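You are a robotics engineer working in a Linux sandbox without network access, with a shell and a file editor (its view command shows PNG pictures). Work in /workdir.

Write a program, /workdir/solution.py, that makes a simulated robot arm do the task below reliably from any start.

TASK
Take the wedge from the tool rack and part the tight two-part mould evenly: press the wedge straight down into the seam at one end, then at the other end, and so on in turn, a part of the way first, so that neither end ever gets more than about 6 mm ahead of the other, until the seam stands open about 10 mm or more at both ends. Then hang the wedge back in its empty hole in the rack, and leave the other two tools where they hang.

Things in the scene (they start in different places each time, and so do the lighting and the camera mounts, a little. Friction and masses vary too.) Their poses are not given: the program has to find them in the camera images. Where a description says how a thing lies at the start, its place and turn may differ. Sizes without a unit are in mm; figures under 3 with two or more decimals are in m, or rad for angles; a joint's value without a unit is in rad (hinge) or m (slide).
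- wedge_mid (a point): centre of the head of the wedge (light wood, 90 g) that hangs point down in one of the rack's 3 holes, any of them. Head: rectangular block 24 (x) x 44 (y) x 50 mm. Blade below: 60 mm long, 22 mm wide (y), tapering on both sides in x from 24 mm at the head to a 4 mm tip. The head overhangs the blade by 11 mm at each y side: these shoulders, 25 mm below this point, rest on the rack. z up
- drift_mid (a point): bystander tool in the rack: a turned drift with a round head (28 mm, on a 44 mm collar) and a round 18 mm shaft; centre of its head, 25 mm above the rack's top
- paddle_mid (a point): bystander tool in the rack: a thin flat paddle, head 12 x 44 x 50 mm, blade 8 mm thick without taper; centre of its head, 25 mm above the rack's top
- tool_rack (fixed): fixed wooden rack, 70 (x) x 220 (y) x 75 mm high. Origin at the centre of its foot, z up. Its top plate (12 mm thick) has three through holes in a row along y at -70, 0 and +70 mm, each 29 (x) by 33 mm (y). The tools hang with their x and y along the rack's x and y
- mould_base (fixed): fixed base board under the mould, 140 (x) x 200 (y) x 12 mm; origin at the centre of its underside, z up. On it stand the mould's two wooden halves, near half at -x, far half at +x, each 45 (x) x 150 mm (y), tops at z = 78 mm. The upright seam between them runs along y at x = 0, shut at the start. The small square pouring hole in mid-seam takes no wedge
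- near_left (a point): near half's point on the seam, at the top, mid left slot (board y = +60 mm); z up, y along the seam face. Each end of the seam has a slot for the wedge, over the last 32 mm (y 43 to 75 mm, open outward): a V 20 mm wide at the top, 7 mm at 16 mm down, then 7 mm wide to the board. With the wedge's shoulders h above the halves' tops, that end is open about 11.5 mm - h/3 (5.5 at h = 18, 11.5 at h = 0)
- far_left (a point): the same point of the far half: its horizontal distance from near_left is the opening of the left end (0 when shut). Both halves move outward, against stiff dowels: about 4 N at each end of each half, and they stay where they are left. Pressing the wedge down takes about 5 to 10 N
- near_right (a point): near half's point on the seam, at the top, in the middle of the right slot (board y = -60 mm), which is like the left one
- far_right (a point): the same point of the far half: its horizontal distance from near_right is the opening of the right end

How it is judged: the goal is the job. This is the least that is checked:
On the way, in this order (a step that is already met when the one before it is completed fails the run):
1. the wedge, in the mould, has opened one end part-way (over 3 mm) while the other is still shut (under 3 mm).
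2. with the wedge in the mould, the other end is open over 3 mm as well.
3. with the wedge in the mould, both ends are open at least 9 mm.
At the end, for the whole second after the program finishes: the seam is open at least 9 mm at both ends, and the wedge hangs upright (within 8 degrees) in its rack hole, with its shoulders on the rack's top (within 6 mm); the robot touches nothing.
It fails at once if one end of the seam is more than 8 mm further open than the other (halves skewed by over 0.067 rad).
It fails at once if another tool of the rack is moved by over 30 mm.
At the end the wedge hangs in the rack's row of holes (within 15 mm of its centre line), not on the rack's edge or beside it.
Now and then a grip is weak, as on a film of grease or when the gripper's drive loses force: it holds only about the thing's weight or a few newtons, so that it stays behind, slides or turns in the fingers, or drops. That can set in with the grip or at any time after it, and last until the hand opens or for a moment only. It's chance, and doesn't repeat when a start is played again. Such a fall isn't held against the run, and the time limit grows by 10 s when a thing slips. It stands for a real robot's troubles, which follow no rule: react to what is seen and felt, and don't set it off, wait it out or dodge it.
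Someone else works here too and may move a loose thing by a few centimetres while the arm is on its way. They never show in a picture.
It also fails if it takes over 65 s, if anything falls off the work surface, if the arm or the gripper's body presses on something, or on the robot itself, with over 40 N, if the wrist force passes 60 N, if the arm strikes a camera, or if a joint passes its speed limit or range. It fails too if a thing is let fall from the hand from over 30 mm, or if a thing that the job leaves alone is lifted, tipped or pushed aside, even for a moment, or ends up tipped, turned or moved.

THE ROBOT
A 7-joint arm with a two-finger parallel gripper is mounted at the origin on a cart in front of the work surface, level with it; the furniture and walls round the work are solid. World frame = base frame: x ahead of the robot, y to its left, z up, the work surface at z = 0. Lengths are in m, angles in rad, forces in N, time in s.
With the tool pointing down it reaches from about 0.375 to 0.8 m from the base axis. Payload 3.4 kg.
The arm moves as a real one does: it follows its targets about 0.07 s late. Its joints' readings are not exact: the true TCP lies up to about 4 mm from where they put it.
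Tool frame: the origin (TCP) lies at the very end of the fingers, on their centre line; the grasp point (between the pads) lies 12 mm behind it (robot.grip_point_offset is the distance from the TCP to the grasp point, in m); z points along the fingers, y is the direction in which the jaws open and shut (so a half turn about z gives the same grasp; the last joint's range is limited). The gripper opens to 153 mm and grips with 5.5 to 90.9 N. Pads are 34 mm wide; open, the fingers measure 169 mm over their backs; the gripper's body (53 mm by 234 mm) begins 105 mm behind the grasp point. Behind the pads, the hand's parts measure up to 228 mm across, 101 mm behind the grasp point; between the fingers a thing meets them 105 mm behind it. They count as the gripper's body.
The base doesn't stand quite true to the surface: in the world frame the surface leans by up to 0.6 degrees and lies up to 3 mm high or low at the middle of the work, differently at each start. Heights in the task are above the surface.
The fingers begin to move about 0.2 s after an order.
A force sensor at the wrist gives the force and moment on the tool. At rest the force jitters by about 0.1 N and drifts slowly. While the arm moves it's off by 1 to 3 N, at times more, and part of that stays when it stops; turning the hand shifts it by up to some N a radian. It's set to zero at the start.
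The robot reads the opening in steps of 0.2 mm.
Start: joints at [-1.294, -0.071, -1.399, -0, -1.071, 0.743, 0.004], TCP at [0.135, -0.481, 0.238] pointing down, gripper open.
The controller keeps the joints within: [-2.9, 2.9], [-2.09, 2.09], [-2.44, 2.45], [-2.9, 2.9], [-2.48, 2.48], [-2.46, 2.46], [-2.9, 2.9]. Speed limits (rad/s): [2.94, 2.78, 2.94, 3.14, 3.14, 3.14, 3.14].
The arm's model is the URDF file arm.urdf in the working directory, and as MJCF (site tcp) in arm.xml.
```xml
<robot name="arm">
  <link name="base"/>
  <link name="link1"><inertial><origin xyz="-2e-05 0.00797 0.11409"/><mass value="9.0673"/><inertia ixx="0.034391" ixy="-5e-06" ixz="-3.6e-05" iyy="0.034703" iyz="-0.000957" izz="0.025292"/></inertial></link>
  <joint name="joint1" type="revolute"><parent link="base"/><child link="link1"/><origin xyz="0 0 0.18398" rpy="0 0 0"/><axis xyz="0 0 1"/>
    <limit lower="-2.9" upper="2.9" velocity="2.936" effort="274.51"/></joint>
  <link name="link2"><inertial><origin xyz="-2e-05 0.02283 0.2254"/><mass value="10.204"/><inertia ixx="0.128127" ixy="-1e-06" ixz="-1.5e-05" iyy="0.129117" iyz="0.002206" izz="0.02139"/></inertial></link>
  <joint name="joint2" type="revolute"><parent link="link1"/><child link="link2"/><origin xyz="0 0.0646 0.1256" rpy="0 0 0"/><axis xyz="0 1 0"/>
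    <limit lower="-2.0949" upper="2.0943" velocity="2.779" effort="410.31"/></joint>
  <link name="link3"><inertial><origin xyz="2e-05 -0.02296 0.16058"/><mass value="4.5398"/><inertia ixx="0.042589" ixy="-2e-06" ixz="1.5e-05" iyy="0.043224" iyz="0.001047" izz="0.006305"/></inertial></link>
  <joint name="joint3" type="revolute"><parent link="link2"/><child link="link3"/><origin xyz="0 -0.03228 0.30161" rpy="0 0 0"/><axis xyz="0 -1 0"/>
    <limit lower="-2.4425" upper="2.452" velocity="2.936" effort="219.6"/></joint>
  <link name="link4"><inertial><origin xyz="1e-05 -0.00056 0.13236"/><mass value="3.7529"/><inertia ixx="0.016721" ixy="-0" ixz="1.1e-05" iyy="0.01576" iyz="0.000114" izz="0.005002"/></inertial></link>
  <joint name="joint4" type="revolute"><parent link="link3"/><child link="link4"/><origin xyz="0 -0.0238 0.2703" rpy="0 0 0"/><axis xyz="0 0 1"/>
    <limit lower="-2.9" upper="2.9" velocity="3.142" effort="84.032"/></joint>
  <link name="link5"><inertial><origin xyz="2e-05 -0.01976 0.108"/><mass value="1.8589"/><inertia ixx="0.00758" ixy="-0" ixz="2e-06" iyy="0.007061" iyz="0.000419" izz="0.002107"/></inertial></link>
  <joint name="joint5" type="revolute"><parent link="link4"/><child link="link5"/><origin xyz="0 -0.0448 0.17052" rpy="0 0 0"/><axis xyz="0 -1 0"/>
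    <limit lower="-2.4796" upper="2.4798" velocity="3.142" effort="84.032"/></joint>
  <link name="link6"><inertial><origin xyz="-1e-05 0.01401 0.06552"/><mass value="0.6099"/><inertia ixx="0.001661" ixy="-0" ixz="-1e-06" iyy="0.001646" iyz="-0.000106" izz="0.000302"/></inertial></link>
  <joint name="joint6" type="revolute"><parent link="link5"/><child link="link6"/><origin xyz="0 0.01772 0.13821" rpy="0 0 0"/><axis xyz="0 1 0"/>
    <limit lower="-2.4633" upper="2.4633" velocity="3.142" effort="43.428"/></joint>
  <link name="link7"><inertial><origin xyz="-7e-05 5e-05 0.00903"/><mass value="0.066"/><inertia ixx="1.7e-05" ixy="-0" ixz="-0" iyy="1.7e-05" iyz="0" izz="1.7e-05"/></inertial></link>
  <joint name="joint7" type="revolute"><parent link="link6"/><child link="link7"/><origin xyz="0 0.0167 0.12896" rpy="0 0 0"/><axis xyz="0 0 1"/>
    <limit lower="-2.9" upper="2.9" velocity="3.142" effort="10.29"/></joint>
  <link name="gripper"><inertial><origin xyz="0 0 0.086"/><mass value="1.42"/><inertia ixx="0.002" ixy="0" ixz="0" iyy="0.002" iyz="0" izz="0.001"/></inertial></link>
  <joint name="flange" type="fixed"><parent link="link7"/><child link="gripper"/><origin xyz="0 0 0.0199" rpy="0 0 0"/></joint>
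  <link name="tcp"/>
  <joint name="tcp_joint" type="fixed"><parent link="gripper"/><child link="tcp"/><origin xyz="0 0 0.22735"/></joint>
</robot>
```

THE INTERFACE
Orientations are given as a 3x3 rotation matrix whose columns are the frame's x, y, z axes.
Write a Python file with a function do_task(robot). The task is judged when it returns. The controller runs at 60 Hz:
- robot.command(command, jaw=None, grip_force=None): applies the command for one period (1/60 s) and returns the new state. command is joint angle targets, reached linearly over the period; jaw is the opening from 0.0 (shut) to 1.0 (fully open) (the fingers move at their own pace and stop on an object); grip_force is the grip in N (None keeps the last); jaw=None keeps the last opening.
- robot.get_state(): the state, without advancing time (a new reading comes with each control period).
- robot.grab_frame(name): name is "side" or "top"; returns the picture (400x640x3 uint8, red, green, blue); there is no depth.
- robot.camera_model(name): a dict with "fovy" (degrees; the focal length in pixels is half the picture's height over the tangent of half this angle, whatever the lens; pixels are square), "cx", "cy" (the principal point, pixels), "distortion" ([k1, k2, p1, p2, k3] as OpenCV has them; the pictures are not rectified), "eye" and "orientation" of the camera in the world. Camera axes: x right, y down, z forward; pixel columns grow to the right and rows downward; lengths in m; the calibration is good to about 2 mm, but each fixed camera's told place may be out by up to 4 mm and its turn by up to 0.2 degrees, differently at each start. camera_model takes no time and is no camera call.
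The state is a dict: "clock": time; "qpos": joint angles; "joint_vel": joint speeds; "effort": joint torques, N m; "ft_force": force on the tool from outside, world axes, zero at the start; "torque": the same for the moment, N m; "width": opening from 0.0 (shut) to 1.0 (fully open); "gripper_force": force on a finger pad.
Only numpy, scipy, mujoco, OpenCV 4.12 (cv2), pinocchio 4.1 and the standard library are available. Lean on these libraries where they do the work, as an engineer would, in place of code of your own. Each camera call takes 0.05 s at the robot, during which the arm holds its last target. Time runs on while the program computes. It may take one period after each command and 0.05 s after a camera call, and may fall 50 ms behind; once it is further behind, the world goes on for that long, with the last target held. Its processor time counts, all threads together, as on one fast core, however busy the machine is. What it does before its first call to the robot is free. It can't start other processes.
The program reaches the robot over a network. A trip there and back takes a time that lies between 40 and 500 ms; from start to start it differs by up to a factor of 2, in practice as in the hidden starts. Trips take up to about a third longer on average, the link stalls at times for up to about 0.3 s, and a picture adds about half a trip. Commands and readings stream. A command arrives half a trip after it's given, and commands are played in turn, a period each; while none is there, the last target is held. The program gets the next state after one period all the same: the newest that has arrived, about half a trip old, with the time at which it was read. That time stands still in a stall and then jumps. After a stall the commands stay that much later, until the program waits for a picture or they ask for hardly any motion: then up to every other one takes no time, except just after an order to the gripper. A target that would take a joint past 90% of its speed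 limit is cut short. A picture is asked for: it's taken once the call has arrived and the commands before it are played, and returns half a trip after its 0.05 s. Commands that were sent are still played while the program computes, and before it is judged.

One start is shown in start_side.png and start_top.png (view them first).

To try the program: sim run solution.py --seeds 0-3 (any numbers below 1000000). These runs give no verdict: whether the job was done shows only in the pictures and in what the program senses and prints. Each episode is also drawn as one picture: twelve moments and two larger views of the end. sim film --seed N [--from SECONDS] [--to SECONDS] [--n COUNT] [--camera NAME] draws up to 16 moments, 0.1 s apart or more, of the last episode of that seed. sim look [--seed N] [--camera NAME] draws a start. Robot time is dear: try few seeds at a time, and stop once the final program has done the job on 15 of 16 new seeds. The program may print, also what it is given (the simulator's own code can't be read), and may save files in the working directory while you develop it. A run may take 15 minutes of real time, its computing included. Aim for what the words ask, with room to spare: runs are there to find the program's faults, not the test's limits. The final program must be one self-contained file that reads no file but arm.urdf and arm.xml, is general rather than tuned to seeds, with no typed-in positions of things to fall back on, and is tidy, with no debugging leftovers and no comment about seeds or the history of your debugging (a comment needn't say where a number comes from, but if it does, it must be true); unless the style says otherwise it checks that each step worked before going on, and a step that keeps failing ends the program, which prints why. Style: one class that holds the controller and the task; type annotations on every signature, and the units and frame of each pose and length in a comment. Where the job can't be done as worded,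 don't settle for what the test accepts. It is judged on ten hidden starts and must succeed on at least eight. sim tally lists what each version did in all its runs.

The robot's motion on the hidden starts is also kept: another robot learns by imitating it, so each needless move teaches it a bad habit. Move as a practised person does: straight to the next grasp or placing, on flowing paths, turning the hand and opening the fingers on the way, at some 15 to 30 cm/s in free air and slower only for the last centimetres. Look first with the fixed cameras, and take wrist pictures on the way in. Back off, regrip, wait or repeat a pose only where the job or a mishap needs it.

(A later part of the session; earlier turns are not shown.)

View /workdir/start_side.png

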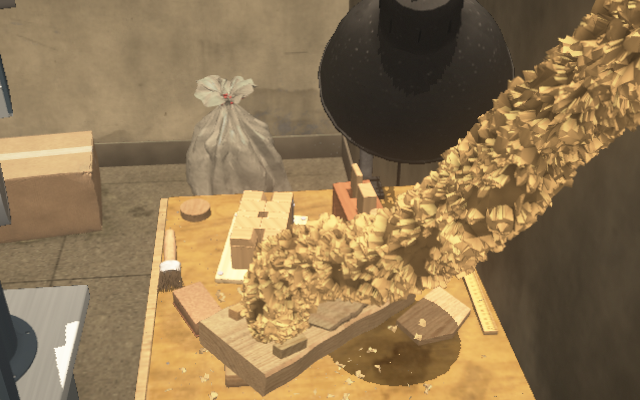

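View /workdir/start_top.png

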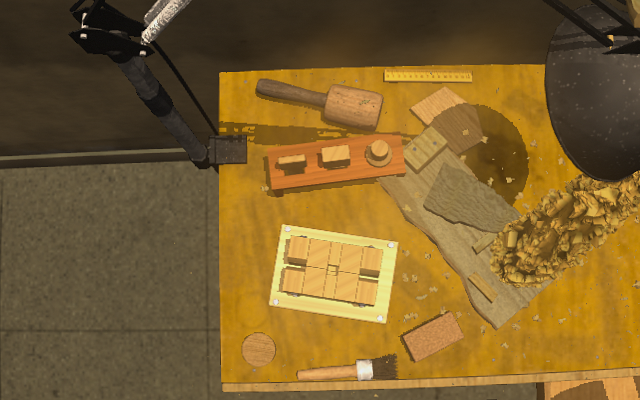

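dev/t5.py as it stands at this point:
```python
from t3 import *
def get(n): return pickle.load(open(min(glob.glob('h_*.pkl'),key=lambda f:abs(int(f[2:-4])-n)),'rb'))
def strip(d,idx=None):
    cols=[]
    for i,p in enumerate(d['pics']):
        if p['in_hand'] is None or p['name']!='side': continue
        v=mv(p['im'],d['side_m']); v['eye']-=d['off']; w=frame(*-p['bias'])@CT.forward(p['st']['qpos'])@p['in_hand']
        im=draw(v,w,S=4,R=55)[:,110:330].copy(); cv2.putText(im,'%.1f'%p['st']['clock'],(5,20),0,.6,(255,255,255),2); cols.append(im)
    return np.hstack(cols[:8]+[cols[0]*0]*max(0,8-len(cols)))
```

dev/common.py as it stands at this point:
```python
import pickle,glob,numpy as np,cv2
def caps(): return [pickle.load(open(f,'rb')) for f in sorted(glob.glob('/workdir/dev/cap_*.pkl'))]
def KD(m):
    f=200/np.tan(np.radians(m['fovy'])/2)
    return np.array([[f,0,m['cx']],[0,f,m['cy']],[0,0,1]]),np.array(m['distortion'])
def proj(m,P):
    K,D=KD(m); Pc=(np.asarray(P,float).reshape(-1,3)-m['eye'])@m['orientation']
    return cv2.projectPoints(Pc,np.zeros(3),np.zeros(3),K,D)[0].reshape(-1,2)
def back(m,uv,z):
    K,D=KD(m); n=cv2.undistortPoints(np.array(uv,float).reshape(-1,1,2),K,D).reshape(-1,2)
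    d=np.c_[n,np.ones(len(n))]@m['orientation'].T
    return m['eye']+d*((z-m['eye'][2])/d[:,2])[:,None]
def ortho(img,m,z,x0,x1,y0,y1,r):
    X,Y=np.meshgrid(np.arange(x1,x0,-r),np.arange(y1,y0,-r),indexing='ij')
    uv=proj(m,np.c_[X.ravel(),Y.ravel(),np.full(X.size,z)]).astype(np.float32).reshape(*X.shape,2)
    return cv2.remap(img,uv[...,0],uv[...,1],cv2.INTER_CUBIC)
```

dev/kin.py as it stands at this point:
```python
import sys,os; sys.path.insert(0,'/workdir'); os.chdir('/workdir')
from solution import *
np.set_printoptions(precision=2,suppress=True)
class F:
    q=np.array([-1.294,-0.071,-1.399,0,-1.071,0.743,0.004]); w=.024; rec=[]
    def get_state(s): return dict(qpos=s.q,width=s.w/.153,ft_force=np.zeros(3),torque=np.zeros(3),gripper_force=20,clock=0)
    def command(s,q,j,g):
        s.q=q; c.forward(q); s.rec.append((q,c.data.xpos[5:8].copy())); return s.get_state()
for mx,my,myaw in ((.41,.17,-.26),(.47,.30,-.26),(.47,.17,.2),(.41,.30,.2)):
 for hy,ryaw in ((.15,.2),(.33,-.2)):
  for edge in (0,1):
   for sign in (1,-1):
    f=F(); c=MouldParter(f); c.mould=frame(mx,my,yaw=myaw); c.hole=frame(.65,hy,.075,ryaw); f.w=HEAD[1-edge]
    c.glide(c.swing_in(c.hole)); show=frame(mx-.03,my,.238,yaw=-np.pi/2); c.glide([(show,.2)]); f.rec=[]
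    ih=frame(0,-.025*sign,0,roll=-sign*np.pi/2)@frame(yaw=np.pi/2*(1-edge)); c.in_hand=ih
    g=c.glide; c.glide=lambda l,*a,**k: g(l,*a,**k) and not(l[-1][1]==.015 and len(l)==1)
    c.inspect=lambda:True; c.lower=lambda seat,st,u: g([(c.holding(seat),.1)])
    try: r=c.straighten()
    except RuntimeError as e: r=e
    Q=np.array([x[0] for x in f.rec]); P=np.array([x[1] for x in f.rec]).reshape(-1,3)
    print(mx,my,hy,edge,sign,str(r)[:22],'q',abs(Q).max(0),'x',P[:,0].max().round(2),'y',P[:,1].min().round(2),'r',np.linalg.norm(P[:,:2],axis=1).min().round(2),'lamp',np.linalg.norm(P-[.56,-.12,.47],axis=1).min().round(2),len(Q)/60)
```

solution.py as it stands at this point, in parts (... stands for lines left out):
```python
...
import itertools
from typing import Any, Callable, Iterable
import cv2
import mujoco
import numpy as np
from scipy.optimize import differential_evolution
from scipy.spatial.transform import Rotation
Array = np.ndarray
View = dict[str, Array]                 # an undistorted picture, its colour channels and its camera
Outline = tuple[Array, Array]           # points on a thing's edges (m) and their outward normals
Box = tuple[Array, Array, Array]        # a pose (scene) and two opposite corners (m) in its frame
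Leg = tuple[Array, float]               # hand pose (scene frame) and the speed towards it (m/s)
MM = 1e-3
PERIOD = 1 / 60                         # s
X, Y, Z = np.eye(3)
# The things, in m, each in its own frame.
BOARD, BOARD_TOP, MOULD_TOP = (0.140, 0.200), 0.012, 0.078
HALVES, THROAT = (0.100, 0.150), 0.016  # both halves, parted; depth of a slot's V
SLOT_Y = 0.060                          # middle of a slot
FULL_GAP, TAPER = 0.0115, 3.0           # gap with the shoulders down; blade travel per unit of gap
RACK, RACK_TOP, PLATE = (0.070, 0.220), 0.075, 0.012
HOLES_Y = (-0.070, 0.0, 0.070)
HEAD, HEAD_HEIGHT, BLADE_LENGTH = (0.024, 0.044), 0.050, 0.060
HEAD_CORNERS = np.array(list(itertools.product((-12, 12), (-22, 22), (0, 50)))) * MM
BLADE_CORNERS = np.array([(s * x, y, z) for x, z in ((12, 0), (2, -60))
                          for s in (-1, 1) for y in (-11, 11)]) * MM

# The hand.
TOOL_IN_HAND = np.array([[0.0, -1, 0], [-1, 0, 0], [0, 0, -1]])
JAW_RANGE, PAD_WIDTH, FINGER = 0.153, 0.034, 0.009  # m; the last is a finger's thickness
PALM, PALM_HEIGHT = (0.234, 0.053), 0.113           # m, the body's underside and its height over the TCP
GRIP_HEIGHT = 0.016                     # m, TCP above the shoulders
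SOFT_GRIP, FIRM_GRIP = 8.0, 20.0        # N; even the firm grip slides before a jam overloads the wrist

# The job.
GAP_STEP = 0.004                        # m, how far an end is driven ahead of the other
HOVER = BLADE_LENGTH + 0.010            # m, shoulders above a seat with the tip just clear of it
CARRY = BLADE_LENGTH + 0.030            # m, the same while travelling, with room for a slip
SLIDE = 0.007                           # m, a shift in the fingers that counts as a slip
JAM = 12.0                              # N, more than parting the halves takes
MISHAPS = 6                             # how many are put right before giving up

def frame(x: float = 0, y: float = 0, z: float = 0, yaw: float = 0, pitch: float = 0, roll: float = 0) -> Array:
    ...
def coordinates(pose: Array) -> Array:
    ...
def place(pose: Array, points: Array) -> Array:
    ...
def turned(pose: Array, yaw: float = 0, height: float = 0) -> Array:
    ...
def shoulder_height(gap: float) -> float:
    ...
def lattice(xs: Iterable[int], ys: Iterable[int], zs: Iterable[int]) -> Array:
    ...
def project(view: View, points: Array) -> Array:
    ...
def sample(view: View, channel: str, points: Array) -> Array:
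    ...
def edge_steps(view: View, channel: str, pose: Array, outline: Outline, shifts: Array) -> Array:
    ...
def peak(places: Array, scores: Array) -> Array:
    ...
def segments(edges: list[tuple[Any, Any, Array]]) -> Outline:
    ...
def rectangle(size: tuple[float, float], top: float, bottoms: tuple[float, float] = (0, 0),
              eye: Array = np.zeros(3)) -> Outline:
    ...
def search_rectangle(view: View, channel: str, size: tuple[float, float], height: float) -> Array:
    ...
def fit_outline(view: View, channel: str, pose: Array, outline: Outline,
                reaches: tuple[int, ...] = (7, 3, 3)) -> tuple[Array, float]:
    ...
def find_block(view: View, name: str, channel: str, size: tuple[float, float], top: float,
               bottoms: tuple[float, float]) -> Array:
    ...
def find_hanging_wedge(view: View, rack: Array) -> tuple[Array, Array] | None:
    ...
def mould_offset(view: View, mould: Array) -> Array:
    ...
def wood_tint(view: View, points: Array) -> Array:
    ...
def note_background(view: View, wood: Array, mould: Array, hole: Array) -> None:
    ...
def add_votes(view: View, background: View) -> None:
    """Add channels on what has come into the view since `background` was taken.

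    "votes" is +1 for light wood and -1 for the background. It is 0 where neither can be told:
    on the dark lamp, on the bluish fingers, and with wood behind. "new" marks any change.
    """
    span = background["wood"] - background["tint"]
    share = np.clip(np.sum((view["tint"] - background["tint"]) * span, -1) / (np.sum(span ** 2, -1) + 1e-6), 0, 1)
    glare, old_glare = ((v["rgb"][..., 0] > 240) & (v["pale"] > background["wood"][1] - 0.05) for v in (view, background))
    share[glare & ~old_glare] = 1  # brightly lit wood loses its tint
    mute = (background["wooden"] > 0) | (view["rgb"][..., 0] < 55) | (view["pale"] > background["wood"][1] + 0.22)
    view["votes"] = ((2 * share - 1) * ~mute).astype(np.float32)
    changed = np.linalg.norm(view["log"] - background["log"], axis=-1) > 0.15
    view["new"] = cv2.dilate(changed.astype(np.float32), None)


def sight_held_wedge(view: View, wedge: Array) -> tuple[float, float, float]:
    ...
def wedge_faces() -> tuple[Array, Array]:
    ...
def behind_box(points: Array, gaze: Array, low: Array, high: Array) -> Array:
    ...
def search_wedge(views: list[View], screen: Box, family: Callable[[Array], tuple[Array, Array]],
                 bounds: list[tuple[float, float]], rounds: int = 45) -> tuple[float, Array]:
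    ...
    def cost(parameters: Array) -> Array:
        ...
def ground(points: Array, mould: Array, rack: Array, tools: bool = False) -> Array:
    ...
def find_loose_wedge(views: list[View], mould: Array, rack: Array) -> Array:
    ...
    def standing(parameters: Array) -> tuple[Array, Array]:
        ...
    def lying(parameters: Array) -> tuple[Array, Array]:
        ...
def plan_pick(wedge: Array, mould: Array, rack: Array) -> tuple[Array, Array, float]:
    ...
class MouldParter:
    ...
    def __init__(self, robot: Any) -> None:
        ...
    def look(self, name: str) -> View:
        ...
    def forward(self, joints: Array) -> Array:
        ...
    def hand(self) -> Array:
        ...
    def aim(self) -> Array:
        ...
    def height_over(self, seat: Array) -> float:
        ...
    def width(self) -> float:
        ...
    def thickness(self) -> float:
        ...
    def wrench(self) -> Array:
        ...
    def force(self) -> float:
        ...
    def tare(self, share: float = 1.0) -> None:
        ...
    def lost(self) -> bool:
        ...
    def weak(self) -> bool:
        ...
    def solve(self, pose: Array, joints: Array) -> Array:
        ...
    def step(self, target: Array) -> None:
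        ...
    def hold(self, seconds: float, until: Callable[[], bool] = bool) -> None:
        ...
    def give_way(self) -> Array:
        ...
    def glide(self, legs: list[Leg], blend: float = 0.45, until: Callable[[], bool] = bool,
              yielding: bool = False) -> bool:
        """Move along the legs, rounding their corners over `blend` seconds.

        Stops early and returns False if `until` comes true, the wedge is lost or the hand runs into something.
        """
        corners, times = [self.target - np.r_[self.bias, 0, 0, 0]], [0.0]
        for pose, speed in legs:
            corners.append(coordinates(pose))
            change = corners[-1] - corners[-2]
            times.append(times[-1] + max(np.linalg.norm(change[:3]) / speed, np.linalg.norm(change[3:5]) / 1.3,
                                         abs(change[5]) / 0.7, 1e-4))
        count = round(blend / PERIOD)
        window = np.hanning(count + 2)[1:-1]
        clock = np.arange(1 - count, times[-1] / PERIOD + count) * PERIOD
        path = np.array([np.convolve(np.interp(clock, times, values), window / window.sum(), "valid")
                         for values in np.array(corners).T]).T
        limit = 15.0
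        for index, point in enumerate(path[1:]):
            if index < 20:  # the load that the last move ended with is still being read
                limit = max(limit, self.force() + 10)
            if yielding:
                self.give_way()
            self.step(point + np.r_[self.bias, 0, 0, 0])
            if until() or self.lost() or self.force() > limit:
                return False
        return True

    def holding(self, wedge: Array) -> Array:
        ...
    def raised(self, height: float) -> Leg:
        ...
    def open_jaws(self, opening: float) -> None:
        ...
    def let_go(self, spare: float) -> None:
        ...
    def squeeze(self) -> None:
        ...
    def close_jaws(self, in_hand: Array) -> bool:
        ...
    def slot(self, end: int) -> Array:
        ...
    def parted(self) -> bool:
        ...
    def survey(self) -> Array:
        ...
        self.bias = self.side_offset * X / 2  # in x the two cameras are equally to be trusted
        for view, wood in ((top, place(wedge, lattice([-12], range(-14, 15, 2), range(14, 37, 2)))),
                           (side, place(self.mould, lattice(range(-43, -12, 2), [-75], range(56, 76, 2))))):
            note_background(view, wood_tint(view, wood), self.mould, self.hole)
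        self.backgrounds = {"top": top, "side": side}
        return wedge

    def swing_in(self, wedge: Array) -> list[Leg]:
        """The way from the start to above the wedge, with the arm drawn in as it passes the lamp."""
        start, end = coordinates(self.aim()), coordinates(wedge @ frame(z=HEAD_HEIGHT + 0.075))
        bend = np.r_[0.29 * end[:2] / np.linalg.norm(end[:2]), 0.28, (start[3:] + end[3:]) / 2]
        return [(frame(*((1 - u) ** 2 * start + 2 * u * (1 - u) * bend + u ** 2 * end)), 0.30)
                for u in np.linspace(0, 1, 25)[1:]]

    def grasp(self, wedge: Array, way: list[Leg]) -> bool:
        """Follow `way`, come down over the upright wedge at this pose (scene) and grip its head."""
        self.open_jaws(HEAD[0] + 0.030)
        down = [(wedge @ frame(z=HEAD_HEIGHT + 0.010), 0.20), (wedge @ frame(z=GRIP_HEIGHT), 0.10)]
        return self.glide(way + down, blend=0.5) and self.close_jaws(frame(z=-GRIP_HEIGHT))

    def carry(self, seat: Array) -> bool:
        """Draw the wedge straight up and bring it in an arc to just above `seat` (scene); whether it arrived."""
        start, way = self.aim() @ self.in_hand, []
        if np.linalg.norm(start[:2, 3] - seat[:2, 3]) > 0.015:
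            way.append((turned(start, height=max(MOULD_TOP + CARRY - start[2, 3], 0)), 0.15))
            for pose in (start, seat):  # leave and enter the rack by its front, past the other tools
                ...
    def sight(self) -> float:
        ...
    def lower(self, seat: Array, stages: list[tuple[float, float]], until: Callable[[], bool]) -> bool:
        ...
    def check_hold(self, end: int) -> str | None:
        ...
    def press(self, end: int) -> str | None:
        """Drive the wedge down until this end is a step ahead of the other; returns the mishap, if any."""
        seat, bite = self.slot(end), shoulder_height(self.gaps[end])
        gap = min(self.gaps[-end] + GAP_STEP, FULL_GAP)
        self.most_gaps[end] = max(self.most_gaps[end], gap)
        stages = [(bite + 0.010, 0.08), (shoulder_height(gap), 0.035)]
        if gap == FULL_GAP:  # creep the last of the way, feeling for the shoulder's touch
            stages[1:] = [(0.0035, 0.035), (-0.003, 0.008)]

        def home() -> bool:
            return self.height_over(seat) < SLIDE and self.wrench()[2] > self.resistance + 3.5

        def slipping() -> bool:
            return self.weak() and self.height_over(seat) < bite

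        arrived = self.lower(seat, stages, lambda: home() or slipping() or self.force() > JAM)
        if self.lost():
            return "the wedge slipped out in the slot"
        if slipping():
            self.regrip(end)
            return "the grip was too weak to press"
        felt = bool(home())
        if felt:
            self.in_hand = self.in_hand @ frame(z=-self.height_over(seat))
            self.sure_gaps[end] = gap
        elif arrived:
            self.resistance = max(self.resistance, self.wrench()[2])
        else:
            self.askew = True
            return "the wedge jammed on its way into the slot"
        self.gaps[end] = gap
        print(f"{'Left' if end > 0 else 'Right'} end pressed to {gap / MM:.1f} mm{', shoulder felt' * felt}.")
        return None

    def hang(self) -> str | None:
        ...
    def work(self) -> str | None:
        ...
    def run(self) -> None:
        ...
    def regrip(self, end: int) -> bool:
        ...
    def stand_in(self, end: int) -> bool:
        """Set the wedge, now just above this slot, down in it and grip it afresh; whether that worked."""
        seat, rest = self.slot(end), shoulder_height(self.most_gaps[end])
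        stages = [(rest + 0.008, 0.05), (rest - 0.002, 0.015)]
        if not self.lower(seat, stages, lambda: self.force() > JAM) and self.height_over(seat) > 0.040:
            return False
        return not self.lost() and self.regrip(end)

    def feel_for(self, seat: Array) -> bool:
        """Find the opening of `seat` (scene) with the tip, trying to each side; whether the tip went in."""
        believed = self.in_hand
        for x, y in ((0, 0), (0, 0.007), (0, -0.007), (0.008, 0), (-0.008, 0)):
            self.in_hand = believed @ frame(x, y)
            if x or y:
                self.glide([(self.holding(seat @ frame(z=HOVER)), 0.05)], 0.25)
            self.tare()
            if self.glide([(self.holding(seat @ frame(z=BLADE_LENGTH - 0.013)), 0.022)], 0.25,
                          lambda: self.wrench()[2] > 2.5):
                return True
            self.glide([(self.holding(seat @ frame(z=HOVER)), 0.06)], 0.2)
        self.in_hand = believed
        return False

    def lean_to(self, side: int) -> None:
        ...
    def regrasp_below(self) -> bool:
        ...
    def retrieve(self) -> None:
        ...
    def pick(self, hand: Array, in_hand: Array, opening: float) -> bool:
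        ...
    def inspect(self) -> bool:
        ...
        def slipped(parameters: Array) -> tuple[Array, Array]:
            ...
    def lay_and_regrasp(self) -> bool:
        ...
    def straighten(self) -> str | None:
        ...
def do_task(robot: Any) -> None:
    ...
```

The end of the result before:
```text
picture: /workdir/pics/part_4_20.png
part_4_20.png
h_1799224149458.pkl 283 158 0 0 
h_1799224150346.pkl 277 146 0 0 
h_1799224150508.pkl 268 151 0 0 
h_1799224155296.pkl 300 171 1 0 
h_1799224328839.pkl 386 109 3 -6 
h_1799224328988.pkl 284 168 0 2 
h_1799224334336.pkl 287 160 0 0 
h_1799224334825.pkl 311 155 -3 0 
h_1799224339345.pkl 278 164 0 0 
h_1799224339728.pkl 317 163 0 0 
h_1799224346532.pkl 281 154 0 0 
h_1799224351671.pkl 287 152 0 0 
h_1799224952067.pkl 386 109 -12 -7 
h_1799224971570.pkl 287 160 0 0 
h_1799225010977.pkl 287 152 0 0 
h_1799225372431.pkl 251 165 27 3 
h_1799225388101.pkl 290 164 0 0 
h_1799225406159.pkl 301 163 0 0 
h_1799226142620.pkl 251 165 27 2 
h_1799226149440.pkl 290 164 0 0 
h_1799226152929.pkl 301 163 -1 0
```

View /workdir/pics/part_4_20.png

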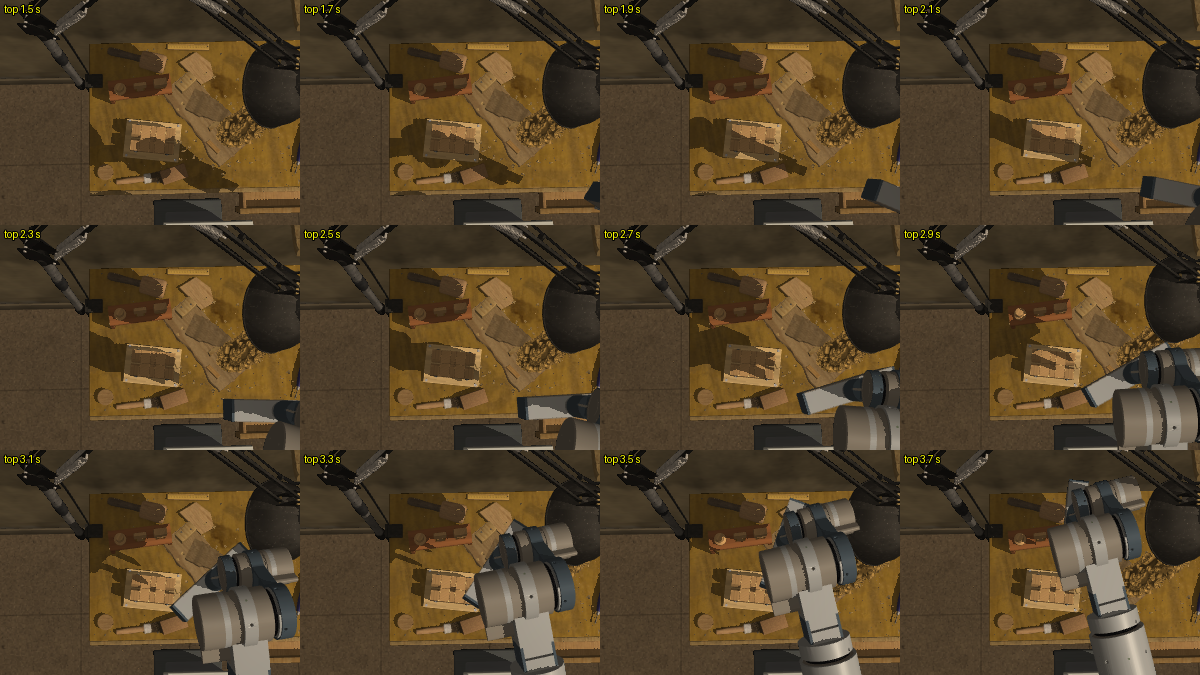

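```bash
cd /workdir/dev; cat > lamp2.py <<'E'
from t5 import *
from common import caps
from scipy.optimize import least_squares
def starts():
    S={}
    for c in caps(): S[round(c['top_m']['eye'][0],5)]=(c['top'],c['side'],c['top_m'],c['side_m'])
    for f in sorted(glob.glob('h_*.pkl')):
        d=pickle.load(open(f,'rb')); S.setdefault(round(d['top_m']['eye'][0],5),(d['pics'][0]['im'],d['pics'][1]['im'],d['top_m'],d['side_m']))
    return list(S.values())
a=np.linspace(0,2*np.pi,72,endpoint=False)
def rim(p):
    R=Rotation.from_euler('xy',p[4:6]).as_matrix(); n=np.c_[np.cos(a),np.sin(a),0*a]@R.T
    return p[:3],n
def fit(top,side,tm,sm):
    V=[mv(top,tm),mv(side,sm)]
    def cost(P):
        out=[]
        for p in P.T:
            c,n=rim(np.r_[p,0,0][:6]); s=0
            for v,sel in zip(V,(n[:,1]*.7-n[:,0]*.7>-.2,n[:,1]<.1)):
                i,o=(sample(v,'light',c+n[sel]*(p[3]+e)) for e in(-.003,.003)); s+=np.mean(np.tanh((o-i)/.3))
            out.append(-s)
        return np.array(out)
    r=min((differential_evolution(cost,[(.48,.68),(-.25,-.05),(.36,.52),(.085,.11)],popsize=25,maxiter=50,vectorized=True,updating='deferred',polish=False,tol=0,seed=k) for k in range(2)),key=lambda r:r.fun)
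    return V,r.x,r.fun
if __name__=='__main__':
  np.set_printoptions(precision=3); ims=[]; L=[]
  for s in starts():
    V,p,f=fit(*s); print(p,round(f,2)); L.append(p)
    c,n=rim(np.r_[p,0,0]); t=[]
    for v,sl in zip(V,(np.s_[:280,460:],np.s_[:200,230:540])):
        im=np.clip(v['rgb']*1.3,0,255).astype(np.uint8)[...,::-1].copy(); cv2.polylines(im,[project(v,c+n*p[3]).astype(np.int32)],True,(0,255,0)); t.append(cv2.resize(im[sl],(200,200)))
    ims.append(np.hstack(t))
  np.save('lamps.npy',L); ims+=[ims[0]*0]*(-len(ims)%4)
  cv2.imwrite('z.png',np.vstack([np.hstack(ims[i:i+4]) for i in range(0,len(ims),4)]))
E
OMP_NUM_THREADS=1 python lamp2.py
```

View /workdir/dev/z.png

```text
[ 0.596 -0.136  0.462  0.089] -0.95
[ 0.556 -0.065  0.388  0.086] -1.15
[ 0.581 -0.133  0.434  0.086] -1.08
[ 0.533 -0.12   0.431  0.094] -1.11
[ 0.541 -0.124  0.43   0.089] -1.25
[ 0.543 -0.127  0.436  0.093] -1.13
[ 0.598 -0.132  0.452  0.089] -1.09
[ 0.565 -0.135  0.434  0.089] -1.09
[ 0.591 -0.13   0.44   0.085] -1.08
[ 0.561 -0.125  0.438  0.091] -1.31
[ 0.576 -0.127  0.433  0.085] -1.15
[ 0.544 -0.125  0.433  0.091] -1.01
[ 0.565 -0.13   0.427  0.09 ] -1.33
[ 0.597 -0.13   0.437  0.09 ] -1.02
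[ 0.533 -0.125  0.425  0.088] -1.2
[ 0.549 -0.123  0.431  0.086] -1.27
[ 0.53  -0.121  0.437  0.089] -1.23
[ 0.556 -0.121  0.425  0.087] -1.16
[ 0.574 -0.12   0.431  0.091] -1.23
```

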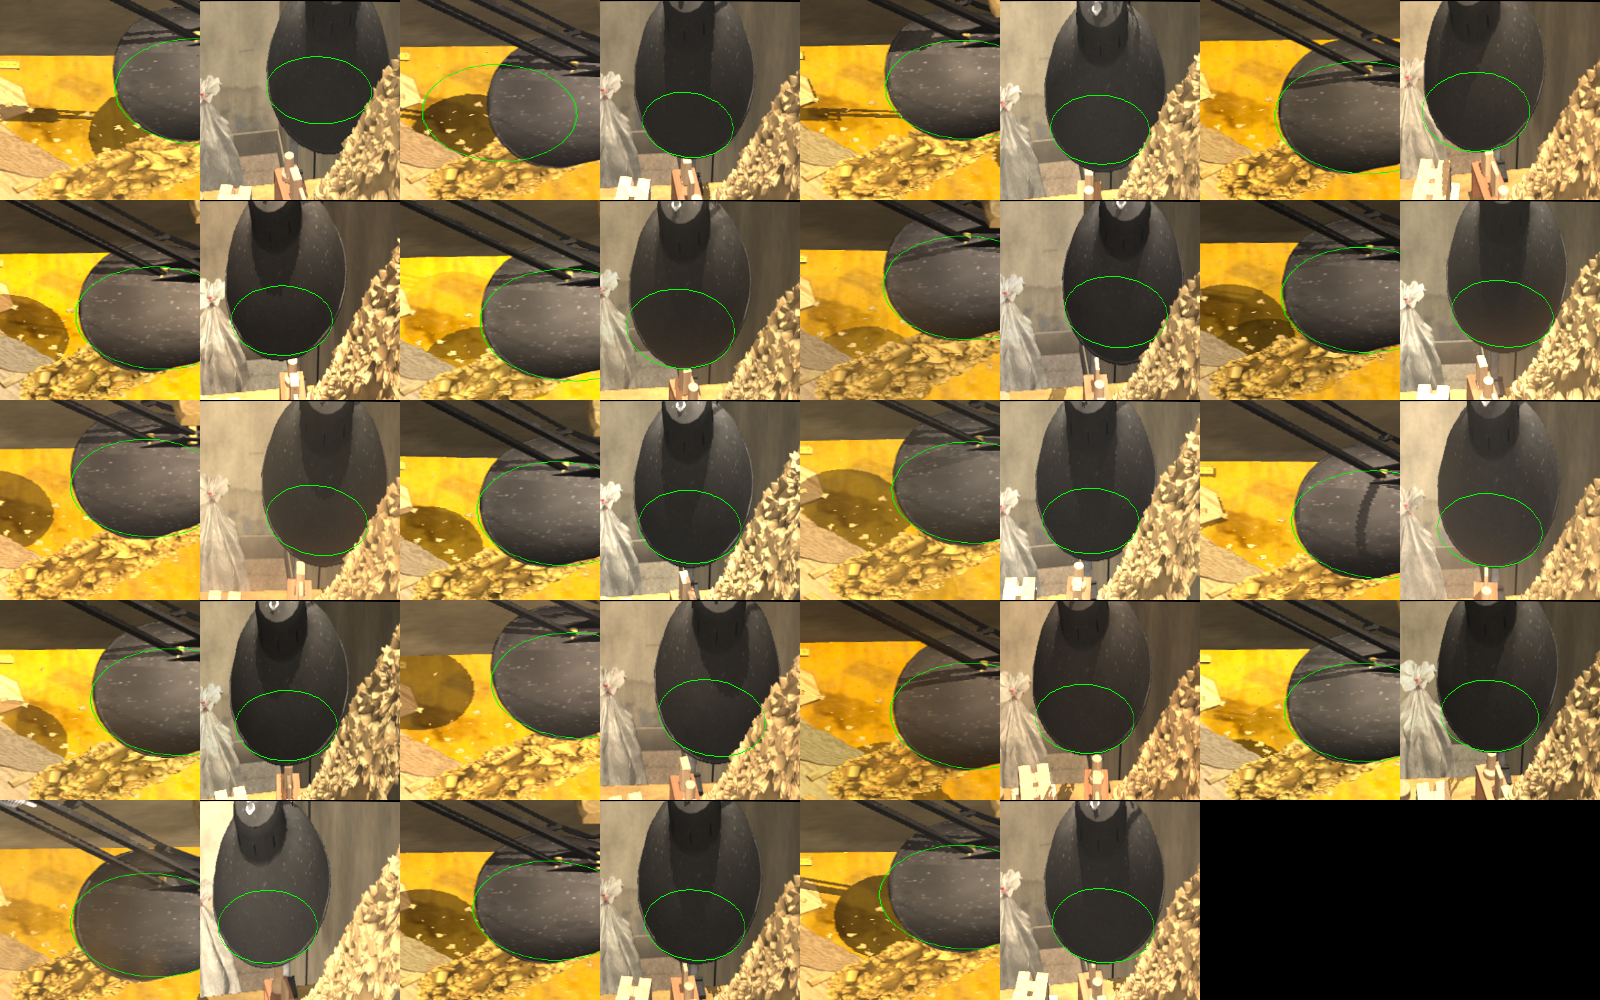

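```bash
cd /workdir; cat > dev/path.py <<'E'
import sys,os; sys.path.insert(0,'/workdir'); os.chdir('/workdir')
from solution import *
np.set_printoptions(precision=3,suppress=True,linewidth=150)
class F:
    def __init__(s): s.q=np.array([-1.294,-0.071,-1.399,0,-1.071,0.743,0.004]); s.rec=[]; s.w=.024
    def get_state(s): return dict(qpos=s.q,width=s.w/.153,ft_force=np.zeros(3),torque=np.zeros(3),gripper_force=20,clock=0)
    def command(s,q,j,g): s.q=q; s.rec.append(q); return s.get_state()
BODY=lattice(range(-117,118,26),(-27,27),(113,160,210))
def balls(c,q):
    h=c.forward(q); d=c.data; out=[np.c_[place(h,BODY),np.zeros(len(BODY))]]
    for b,r,ys in ((4,.055,(-.02,.03,.06)),(5,.045,(-.075,-.04,0,.03))):
        R=d.xmat[b+1].reshape(3,3); out+= [np.r_[d.xpos[b+1]+R[:,1]*y,r][None] for y in ys]
    out.append(np.r_[d.xpos[7],.045][None]); return np.vstack(out)
def clear(c,rec):
    res=[]
    for q in rec[::2]:
        B=balls(c,q); cx=np.clip(B[:,0],.52,.60)
        shade=np.min(np.linalg.norm(B[:,:3]-np.c_[cx,0*cx-.125,0*cx+.46],axis=1)-.105-B[:,3])
        a,b=np.array([.645,.43,.05]),np.array([.70,.49,.48]); u=np.clip((B[:,:3]-a)@(b-a)/((b-a)@(b-a)),0,1)
        arm=np.min(np.linalg.norm(B[:,:3]-a-u[:,None]*(b-a),axis=1)-.035-B[:,3])
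        res.append((shade,arm,.82-np.max(B[:,0]+B[:,3]),np.min(np.linalg.norm(B[:len(BODY),:2],axis=1))))
    return np.array(res)
def cubic(c,wedge,r1,r2,db,u0):
    start,end=coordinates(c.aim()),coordinates(wedge@frame(z=.125))
    ctl=[start[:3],np.r_[r1,0.27],np.r_[r2,0.27],end[:3]]; legs=[]
    for u in np.linspace(0,1,31)[1:]:
        p=sum(k*x for k,x in zip(((1-u)**3,3*u*(1-u)**2,3*u*u*(1-u),u**3),ctl))
        ride=np.arctan2(p[1],p[0])-np.pi/2; t=np.clip((u-u0)/(1-u0),0,1)
        legs.append((frame(*p,ride+t*(end[3]-ride)),.3))
    return legs
if __name__=='__main__':
 for name,args in [('old',None)]+[(str(a),a) for a in [((.28,-.12),(.20,.24),0,.65),((.30,-.15),(.2,.28),0,.7),((.30,-.2),(.18,.3),0,.72),((.32,-.15),(.2,.3),0,.75)]]+([('new',None)] if len(sys.argv)>1 else []):
  for y,yaw in ((.15,.17),(.15,-.17),(.33,.17)):
    f=F(); c=MouldParter(f); w=frame(.63,y,.075,yaw)
    c.glide((c.swing_in(w) if args is None else cubic(c,w,*args))+[(w@frame(z=.016),.15)],.5); r=clear(c,f.rec)
    T=np.array([c.forward(q)[:3,3] for q in f.rec])
    print(name,y,yaw,r.min(0),'t',r[:,0].argmin()/30,len(f.rec)/60,'rmin',np.linalg.norm(T[:,:2],axis=1).min().round(3),'ymax',T[:,1].max().round(3),'q2',np.min(f.rec,0)[1:3])
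E
python dev/path.py
```

```text
old 0.15 0.17 [-0.034  0.228  0.07   0.264] t 2.1 4.05 rmin 0.305 ymax 0.15 q2 [-0.624 -1.76 ]
old 0.15 -0.17 [-0.033  0.238  0.07   0.273] t 2.1666666666666665 4.05 rmin 0.305 ymax 0.15 q2 [-0.624 -1.76 ]
old 0.33 0.17 [0.038 0.052 0.07  0.241] t 2.2 4.5 rmin 0.271 ymax 0.33 q2 [-0.721 -1.808]
((0.28, -0.12), (0.2, 0.24), 0, 0.65) 0.15 0.17 [0.043 0.228 0.07  0.233] t 4.433333333333334 4.466666666666667 rmin 0.26 ymax 0.163 q2 [-0.748 -1.807]
((0.28, -0.12), (0.2, 0.24), 0, 0.65) 0.15 -0.17 [0.043 0.238 0.07  0.233] t 4.333333333333333 4.366666666666666 rmin 0.26 ymax 0.163 q2 [-0.748 -1.807]
((0.28, -0.12), (0.2, 0.24), 0, 0.65) 0.33 0.17 [0.088 0.052 0.07  0.23 ] t 2.2 4.65 rmin 0.257 ymax 0.33 q2 [-0.758 -1.811]
((0.3, -0.15), (0.2, 0.28), 0, 0.7) 0.15 0.17 [0.043 0.228 0.07  0.242] t 4.5 4.533333333333333 rmin 0.269 ymax 0.172 q2 [-0.724 -1.796]
((0.3, -0.15), (0.2, 0.28), 0, 0.7) 0.15 -0.17 [0.043 0.238 0.07  0.242] t 4.366666666666666 4.4 rmin 0.269 ymax 0.172 q2 [-0.724 -1.796]
((0.3, -0.15), (0.2, 0.28), 0, 0.7) 0.33 0.17 [0.085 0.052 0.07  0.239] t 2.1666666666666665 4.683333333333334 rmin 0.265 ymax 0.33 q2 [-0.733 -1.8  ]
((0.3, -0.2), (0.18, 0.3), 0, 0.72) 0.15 0.17 [0.043 0.228 0.07  0.24 ] t 4.5 4.533333333333333 rmin 0.266 ymax 0.176 q2 [-0.73  -1.799]
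((0.3, -0.2), (0.18, 0.3), 0, 0.72) 0.15 -0.17 [0.043 0.238 0.07  0.24 ] t 4.4 4.416666666666667 rmin 0.266 ymax 0.176 q2 [-0.73  -1.799]
((0.3, -0.2), (0.18, 0.3), 0, 0.72) 0.33 0.17 [0.09  0.052 0.07  0.236] t 2.1666666666666665 4.7 rmin 0.263 ymax 0.33 q2 [-0.74  -1.803]
((0.32, -0.15), (0.2, 0.3), 0, 0.75) 0.15 0.17 [0.043 0.228 0.07  0.249] t 4.566666666666666 4.6 rmin 0.275 ymax 0.179 q2 [-0.705 -1.787]
((0.32, -0.15), (0.2, 0.3), 0, 0.75) 0.15 -0.17 [0.043 0.238 0.07  0.249] t 4.4 4.416666666666667 rmin 0.275 ymax 0.178 q2 [-0.705 -1.787]
((0.32, -0.15), (0.2, 0.3), 0, 0.75) 0.33 0.17 [0.082 0.052 0.07  0.246] t 2.1666666666666665 4.733333333333333 rmin 0.272 ymax 0.33 q2 [-0.713 -1.791]
```

```bash
cd /workdir; python - <<'E'
s=open('solution.py').read()
def rep(a,b):
    global s
    assert s.count(a)==1,(a,s.count(a)); s=s.replace(a,b)
def fn(name,new):
    global s
    a=s.index('    def %s('%name); b=s.index('\n    def ',a+10)
    c=s.find('\n    # ',a,b)
    s=s[:a]+new.lstrip('\n')+s[(c if c>0 else b):]
fn('swing_in','''
    def swing_in(self, wedge: Array) -> list[Leg]:
        """The way from the start to above the wedge (scene): round the base, then outward.

        The arm stays drawn in, with the hand's long side along its way, until it is past the lamp.
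        """
        end = coordinates(wedge @ frame(z=HEAD_HEIGHT + 0.075))
        curve = BPoly(np.array([self.aim()[:3, 3], *SWING, end[:3]])[:, None], [0, 1])
        legs = []
        for share in np.linspace(0, 1, 31)[1:]:
            x, y, z = curve(share)
            legs.append((frame(x, y, z, np.interp(share, (0.7, 1), (np.arctan2(y, x) - np.pi / 2, end[3]))), 0.30))
        return legs
''')
rep("from scipy.optimize","from scipy.interpolate import BPoly\nfrom scipy.optimize")
rep("GAP_STEP = ","SWING = (0.30, -0.15, 0.27), (0.20, 0.28, 0.27)  # m, world: control points of the curve round the base\nGAP_STEP = ")
rep('''        corners, times = [self.target - np.r_[self.bias, 0, 0, 0]], [0.0]
        for pose, speed in legs:
            corners.append(coordinates(pose))
            change = corners[-1] - corners[-2]
            times.append(times[-1] + max(np.linalg.norm(change[:3]) / speed, np.linalg.norm(change[3:5]) / 1.3,
                                         abs(change[5]) / 0.7, 1e-4))
''','''        corners, times = [self.target - np.r_[self.bias, 0, 0, 0]], [0.0]
        for pose, speed in legs:
            stops = [coordinates(pose)]
            if abs(stops[0][3] - corners[-1][3]) > 0.8:  # turn upright: a leaning wrist would sweep a wide circle
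                stops[:0] = [corner * (1, 1, 1, 1, 0, 0) for corner in (corners[-1], stops[0])]
            for stop in stops:
                change = stop - corners[-1]
                corners.append(stop)
                times.append(times[-1] + max(np.linalg.norm(change[:3]) / speed, abs(change[3]) / TURN_RATE,
                                             np.linalg.norm(change[4:]) / TILT_RATE, 1e-4))
''')
rep("GRIP_HEIGHT = ","TURN_RATE, TILT_RATE = 1.6, 0.9         # rad/s\nGRIP_HEIGHT = ")
rep('''    changed = np.linalg.norm(view["log"] - background["log"], axis=-1) > 0.15
''','''    change = view["log"] - background["log"]
    changed = np.linalg.norm(change - np.median(change[::8, ::8]), axis=-1) > 0.15  # less the change of exposure
''')
fn('regrip','''
    def regrip(self) -> bool:
        """Open a little round the wedge, which stands in a slot, and grip it afresh from above."""
        wedge = self.hand() @ self.in_hand
        hand = wedge @ frame(z=GRIP_HEIGHT, yaw=np.pi * (self.in_hand[0, 0] < 0))
        self.askew = self.askew or wedge[2, 3] < MOULD_TOP + 0.004  # left on one shoulder, it tips outward
        self.let_go(0.003)
        self.guessed = self.glide([(hand, 0.08)], blend=0.3) and self.close_jaws(np.linalg.inv(hand) @ wedge)
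        self.unsure = True
        return self.guessed
''')
s=s.replace("self.regrip(end)","self.regrip()")
rep('''        seat, rest = self.slot(end), shoulder_height(self.most_gaps[end])
''','''        seat = self.mould @ frame(y=end * (SLOT_Y - 0.002), z=MOULD_TOP)  # well inside, where it stands steadier
        rest = shoulder_height(self.most_gaps[end])
''')
rep('''        believed = self.in_hand
''','''        believed = self.in_hand
        depth = max(0.013, (max(self.most_gaps.values()) - TIP) * TAPER + 0.005)  # deeper than the seam admits it
''')
rep("BLADE_LENGTH - 0.013","BLADE_LENGTH - depth")
rep("HEAD, HEAD_HEIGHT, BLADE_LENGTH = (0.024, 0.044), 0.050, 0.060","HEAD, HEAD_HEIGHT, BLADE_LENGTH, TIP = (0.024, 0.044), 0.050, 0.060, 0.004")
open('solution.py','w').write(s)
k=open('dev/kin.py').read()
k=k.replace("class F:","sys.path.insert(0,'/workdir/dev'); from path import clear\nclass F:")
k=k[:k.index("    print(mx")]+"    print(mx,my,hy,edge,sign,str(r)[:22],'q',abs(Q).max(0),'dq',abs(np.diff(Q,axis=0)).max().round(3)*60,clear(c,Q).min(0),round(len(Q)/60,1))\n"
open('dev/kin.py','w').write(k)
E
python dev/path.py new | tail -3; python dev/kin.py; cd dev;  python - <<'E'
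from t5 import *
d=get(1799226142647); cols=[]
idx=[i for i,p in enumerate(d['pics']) if p['name']=='top'][1:]
for i in idx[:1]:
    E,V=views(d,i,i+1); w=find_loose_wedge(V,d['mould'],d['rack']); print(coordinates(w))
    w2=frame(.39,.09,.02)
    cols+=[np.hstack([draw(V[0],x),draw(V[0],x,'v'),draw(V[1],x)]) for x in (w,w2)]
cv2.imwrite('z.png',np.vstack(cols))
E
```

View /workdir/dev/z.png

```text
new 0.15 0.17 [0.043 0.228 0.07  0.242] t 4.4 4.416666666666667 rmin 0.269 ymax 0.172 q2 [-0.724 -1.796]
new 0.15 -0.17 [0.043 0.238 0.07  0.242] t 4.333333333333333 4.366666666666666 rmin 0.269 ymax 0.172 q2 [-0.724 -1.796]
new 0.33 0.17 [0.085 0.052 0.07  0.239] t 2.1666666666666665 4.65 rmin 0.265 ymax 0.33 q2 [-0.733 -1.8  ]
0.41 0.17 0.15 0 1 the wedge was put in t q [0.831 0.794 2.111 0.491 1.19  1.343 0.914] dq 1.6199999999999999 [0.01  0.022 0.17  0.357] 16.3
0.41 0.17 0.15 0 -1 the wedge was put in t q [0.831 0.794 2.111 0.491 1.19  1.344 2.228] dq 1.5599999999999998 [0.01  0.022 0.17  0.324] 18.6
0.41 0.17 0.15 1 1 None q [0.831 0.794 1.88  0.486 1.19  1.343 2.516] dq 1.6199999999999999 [0.031 0.022 0.186 0.292] 17.8
0.41 0.17 0.15 1 -1 None q [0.831 0.794 1.88  0.486 1.19  1.344 2.516] dq 1.5599999999999998 [0.031 0.022 0.186 0.292] 20.1
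0.41 0.17 0.33 0 1 the wedge was put in t q [0.914 0.794 1.739 0.68  1.19  1.343 1.328] dq 1.74 [0.077 0.003 0.143 0.357] 16.6
0.41 0.17 0.33 0 -1 the wedge was put in t q [0.914 0.794 1.739 0.68  1.19  1.344 2.228] dq 1.74 [0.077 0.003 0.143 0.324] 18.9
0.41 0.17 0.33 1 1 None q [0.831 0.794 1.88  0.486 1.19  1.343 2.516] dq 1.6199999999999999 [0.031 0.022 0.186 0.292] 17.8
0.41 0.17 0.33 1 -1 None q [0.831 0.794 1.88  0.486 1.19  1.344 2.516] dq 1.5599999999999998 [0.031 0.022 0.186 0.292] 20.1
0.47 0.3 0.15 0 1 the wedge was put in t q [0.851 1.282 2.111 0.526 1.026 2.012 0.749] dq 1.68 [ 0.01  -0.03   0.13   0.452] 16.4
0.47 0.3 0.15 0 -1 the wedge was put in t q [0.851 1.282 2.111 0.526 1.026 2.014 2.393] dq 1.5599999999999998 [ 0.01  -0.03   0.13   0.433] 18.7
0.47 0.3 0.15 1 1 None q [0.851 1.282 1.608 0.526 1.033 2.012 2.558] dq 1.68 [ 0.139 -0.03   0.13   0.401] 17.8
0.47 0.3 0.15 1 -1 None q [0.851 1.282 1.608 0.526 1.033 2.014 2.558] dq 1.5599999999999998 [ 0.139 -0.03   0.13   0.401] 20.1
0.47 0.3 0.33 0 1 the wedge was put in t q [0.914 1.282 1.676 0.68  1.025 2.012 1.328] dq 1.68 [ 0.208 -0.03   0.13   0.452] 16.6
0.47 0.3 0.33 0 -1 the wedge was put in t q [0.914 1.282 1.676 0.68  1.025 2.014 2.393] dq 1.5599999999999998 [ 0.208 -0.03   0.13   0.433] 18.9
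0.47 0.3 0.33 1 1 None q [0.851 1.282 1.608 0.526 1.033 2.012 2.558] dq 1.68 [ 0.139 -0.03   0.13   0.401] 17.8
0.47 0.3 0.33 1 -1 None q [0.851 1.282 1.608 0.526 1.033 2.014 2.558] dq 1.5599999999999998 [ 0.139 -0.03   0.13   0.401] 20.1
0.47 0.17 0.15 0 1 the wedge was put in t q [0.982 0.634 2.111 0.678 1.11  1.061 1.39 ] dq 1.6199999999999999 [0.01  0.07  0.156 0.404] 16.9
0.47 0.17 0.15 0 -1 the wedge was put in t q [0.982 0.634 2.111 0.678 1.11  1.062 1.752] dq 1.6199999999999999 [0.01  0.07  0.156 0.386] 18.6
0.47 0.17 0.15 1 1 None q [0.982 0.634 1.668 0.674 1.11  1.061 2.167] dq 1.6199999999999999 [0.    0.07  0.208 0.376] 18.1
0.47 0.17 0.15 1 -1 None q [0.982 0.634 1.668 0.674 1.11  1.062 2.167] dq 1.6199999999999999 [0.    0.07  0.208 0.376] 19.8
0.47 0.17 0.33 0 1 the wedge was put in t q [0.982 0.634 1.676 0.68  1.11  1.061 1.39 ] dq 1.74 [0.081 0.002 0.138 0.404] 17.1
0.47 0.17 0.33 0 -1 the wedge was put in t q [0.982 0.634 1.676 0.68  1.11  1.062 1.752] dq 1.74 [0.081 0.002 0.138 0.386] 18.9
0.47 0.17 0.33 1 1 None q [0.982 0.634 1.668 0.674 1.11  1.061 2.167] dq 1.6199999999999999 [0.    0.07  0.208 0.376] 18.1
0.47 0.17 0.33 1 -1 None q [0.982 0.634 1.668 0.674 1.11  1.062 2.167] dq 1.6199999999999999 [0.    0.07  0.208 0.376] 19.8
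0.41 0.3 0.15 0 1 the wedge was put in t q [1.132 0.841 2.111 0.607 1.093 1.326 1.122] dq 1.6199999999999999 [0.01  0.093 0.165 0.398] 16.9
0.41 0.3 0.15 0 -1 the wedge was put in t q [1.132 0.841 2.111 0.607 1.093 1.328 2.019] dq 1.5599999999999998 [0.01  0.093 0.165 0.387] 18.6
0.41 0.3 0.15 1 1 None q [1.132 0.841 1.689 0.602 1.093 1.326 2.333] dq 1.6199999999999999 [0.144 0.093 0.268 0.366] 18.1
0.41 0.3 0.15 1 -1 None q [1.132 0.841 1.689 0.602 1.093 1.328 2.333] dq 1.5599999999999998 [0.144 0.093 0.268 0.366] 19.8
0.41 0.3 0.33 0 1 the wedge was put in t q [1.132 0.841 1.676 0.68  1.092 1.326 1.328] dq 1.6199999999999999 [0.223 0.002 0.14  0.398] 17.1
0.41 0.3 0.33 0 -1 the wedge was put in t q [1.132 0.841 1.676 0.68  1.092 1.328 2.019] dq 1.5599999999999998 [0.223 0.002 0.14  0.387] 18.9
0.41 0.3 0.33 1 1 None q [1.132 0.841 1.689 0.602 1.092 1.326 2.333] dq 1.6199999999999999 [0.144 0.093 0.268 0.366] 18.1
0.41 0.3 0.33 1 -1 None q [1.132 0.841 1.689 0.602 1.092 1.328 2.333] dq 1.5599999999999998 [0.144 0.093 0.268 0.366] 19.8
[ 0.38  0.23  0.1  -0.06  0.    1.57]
```

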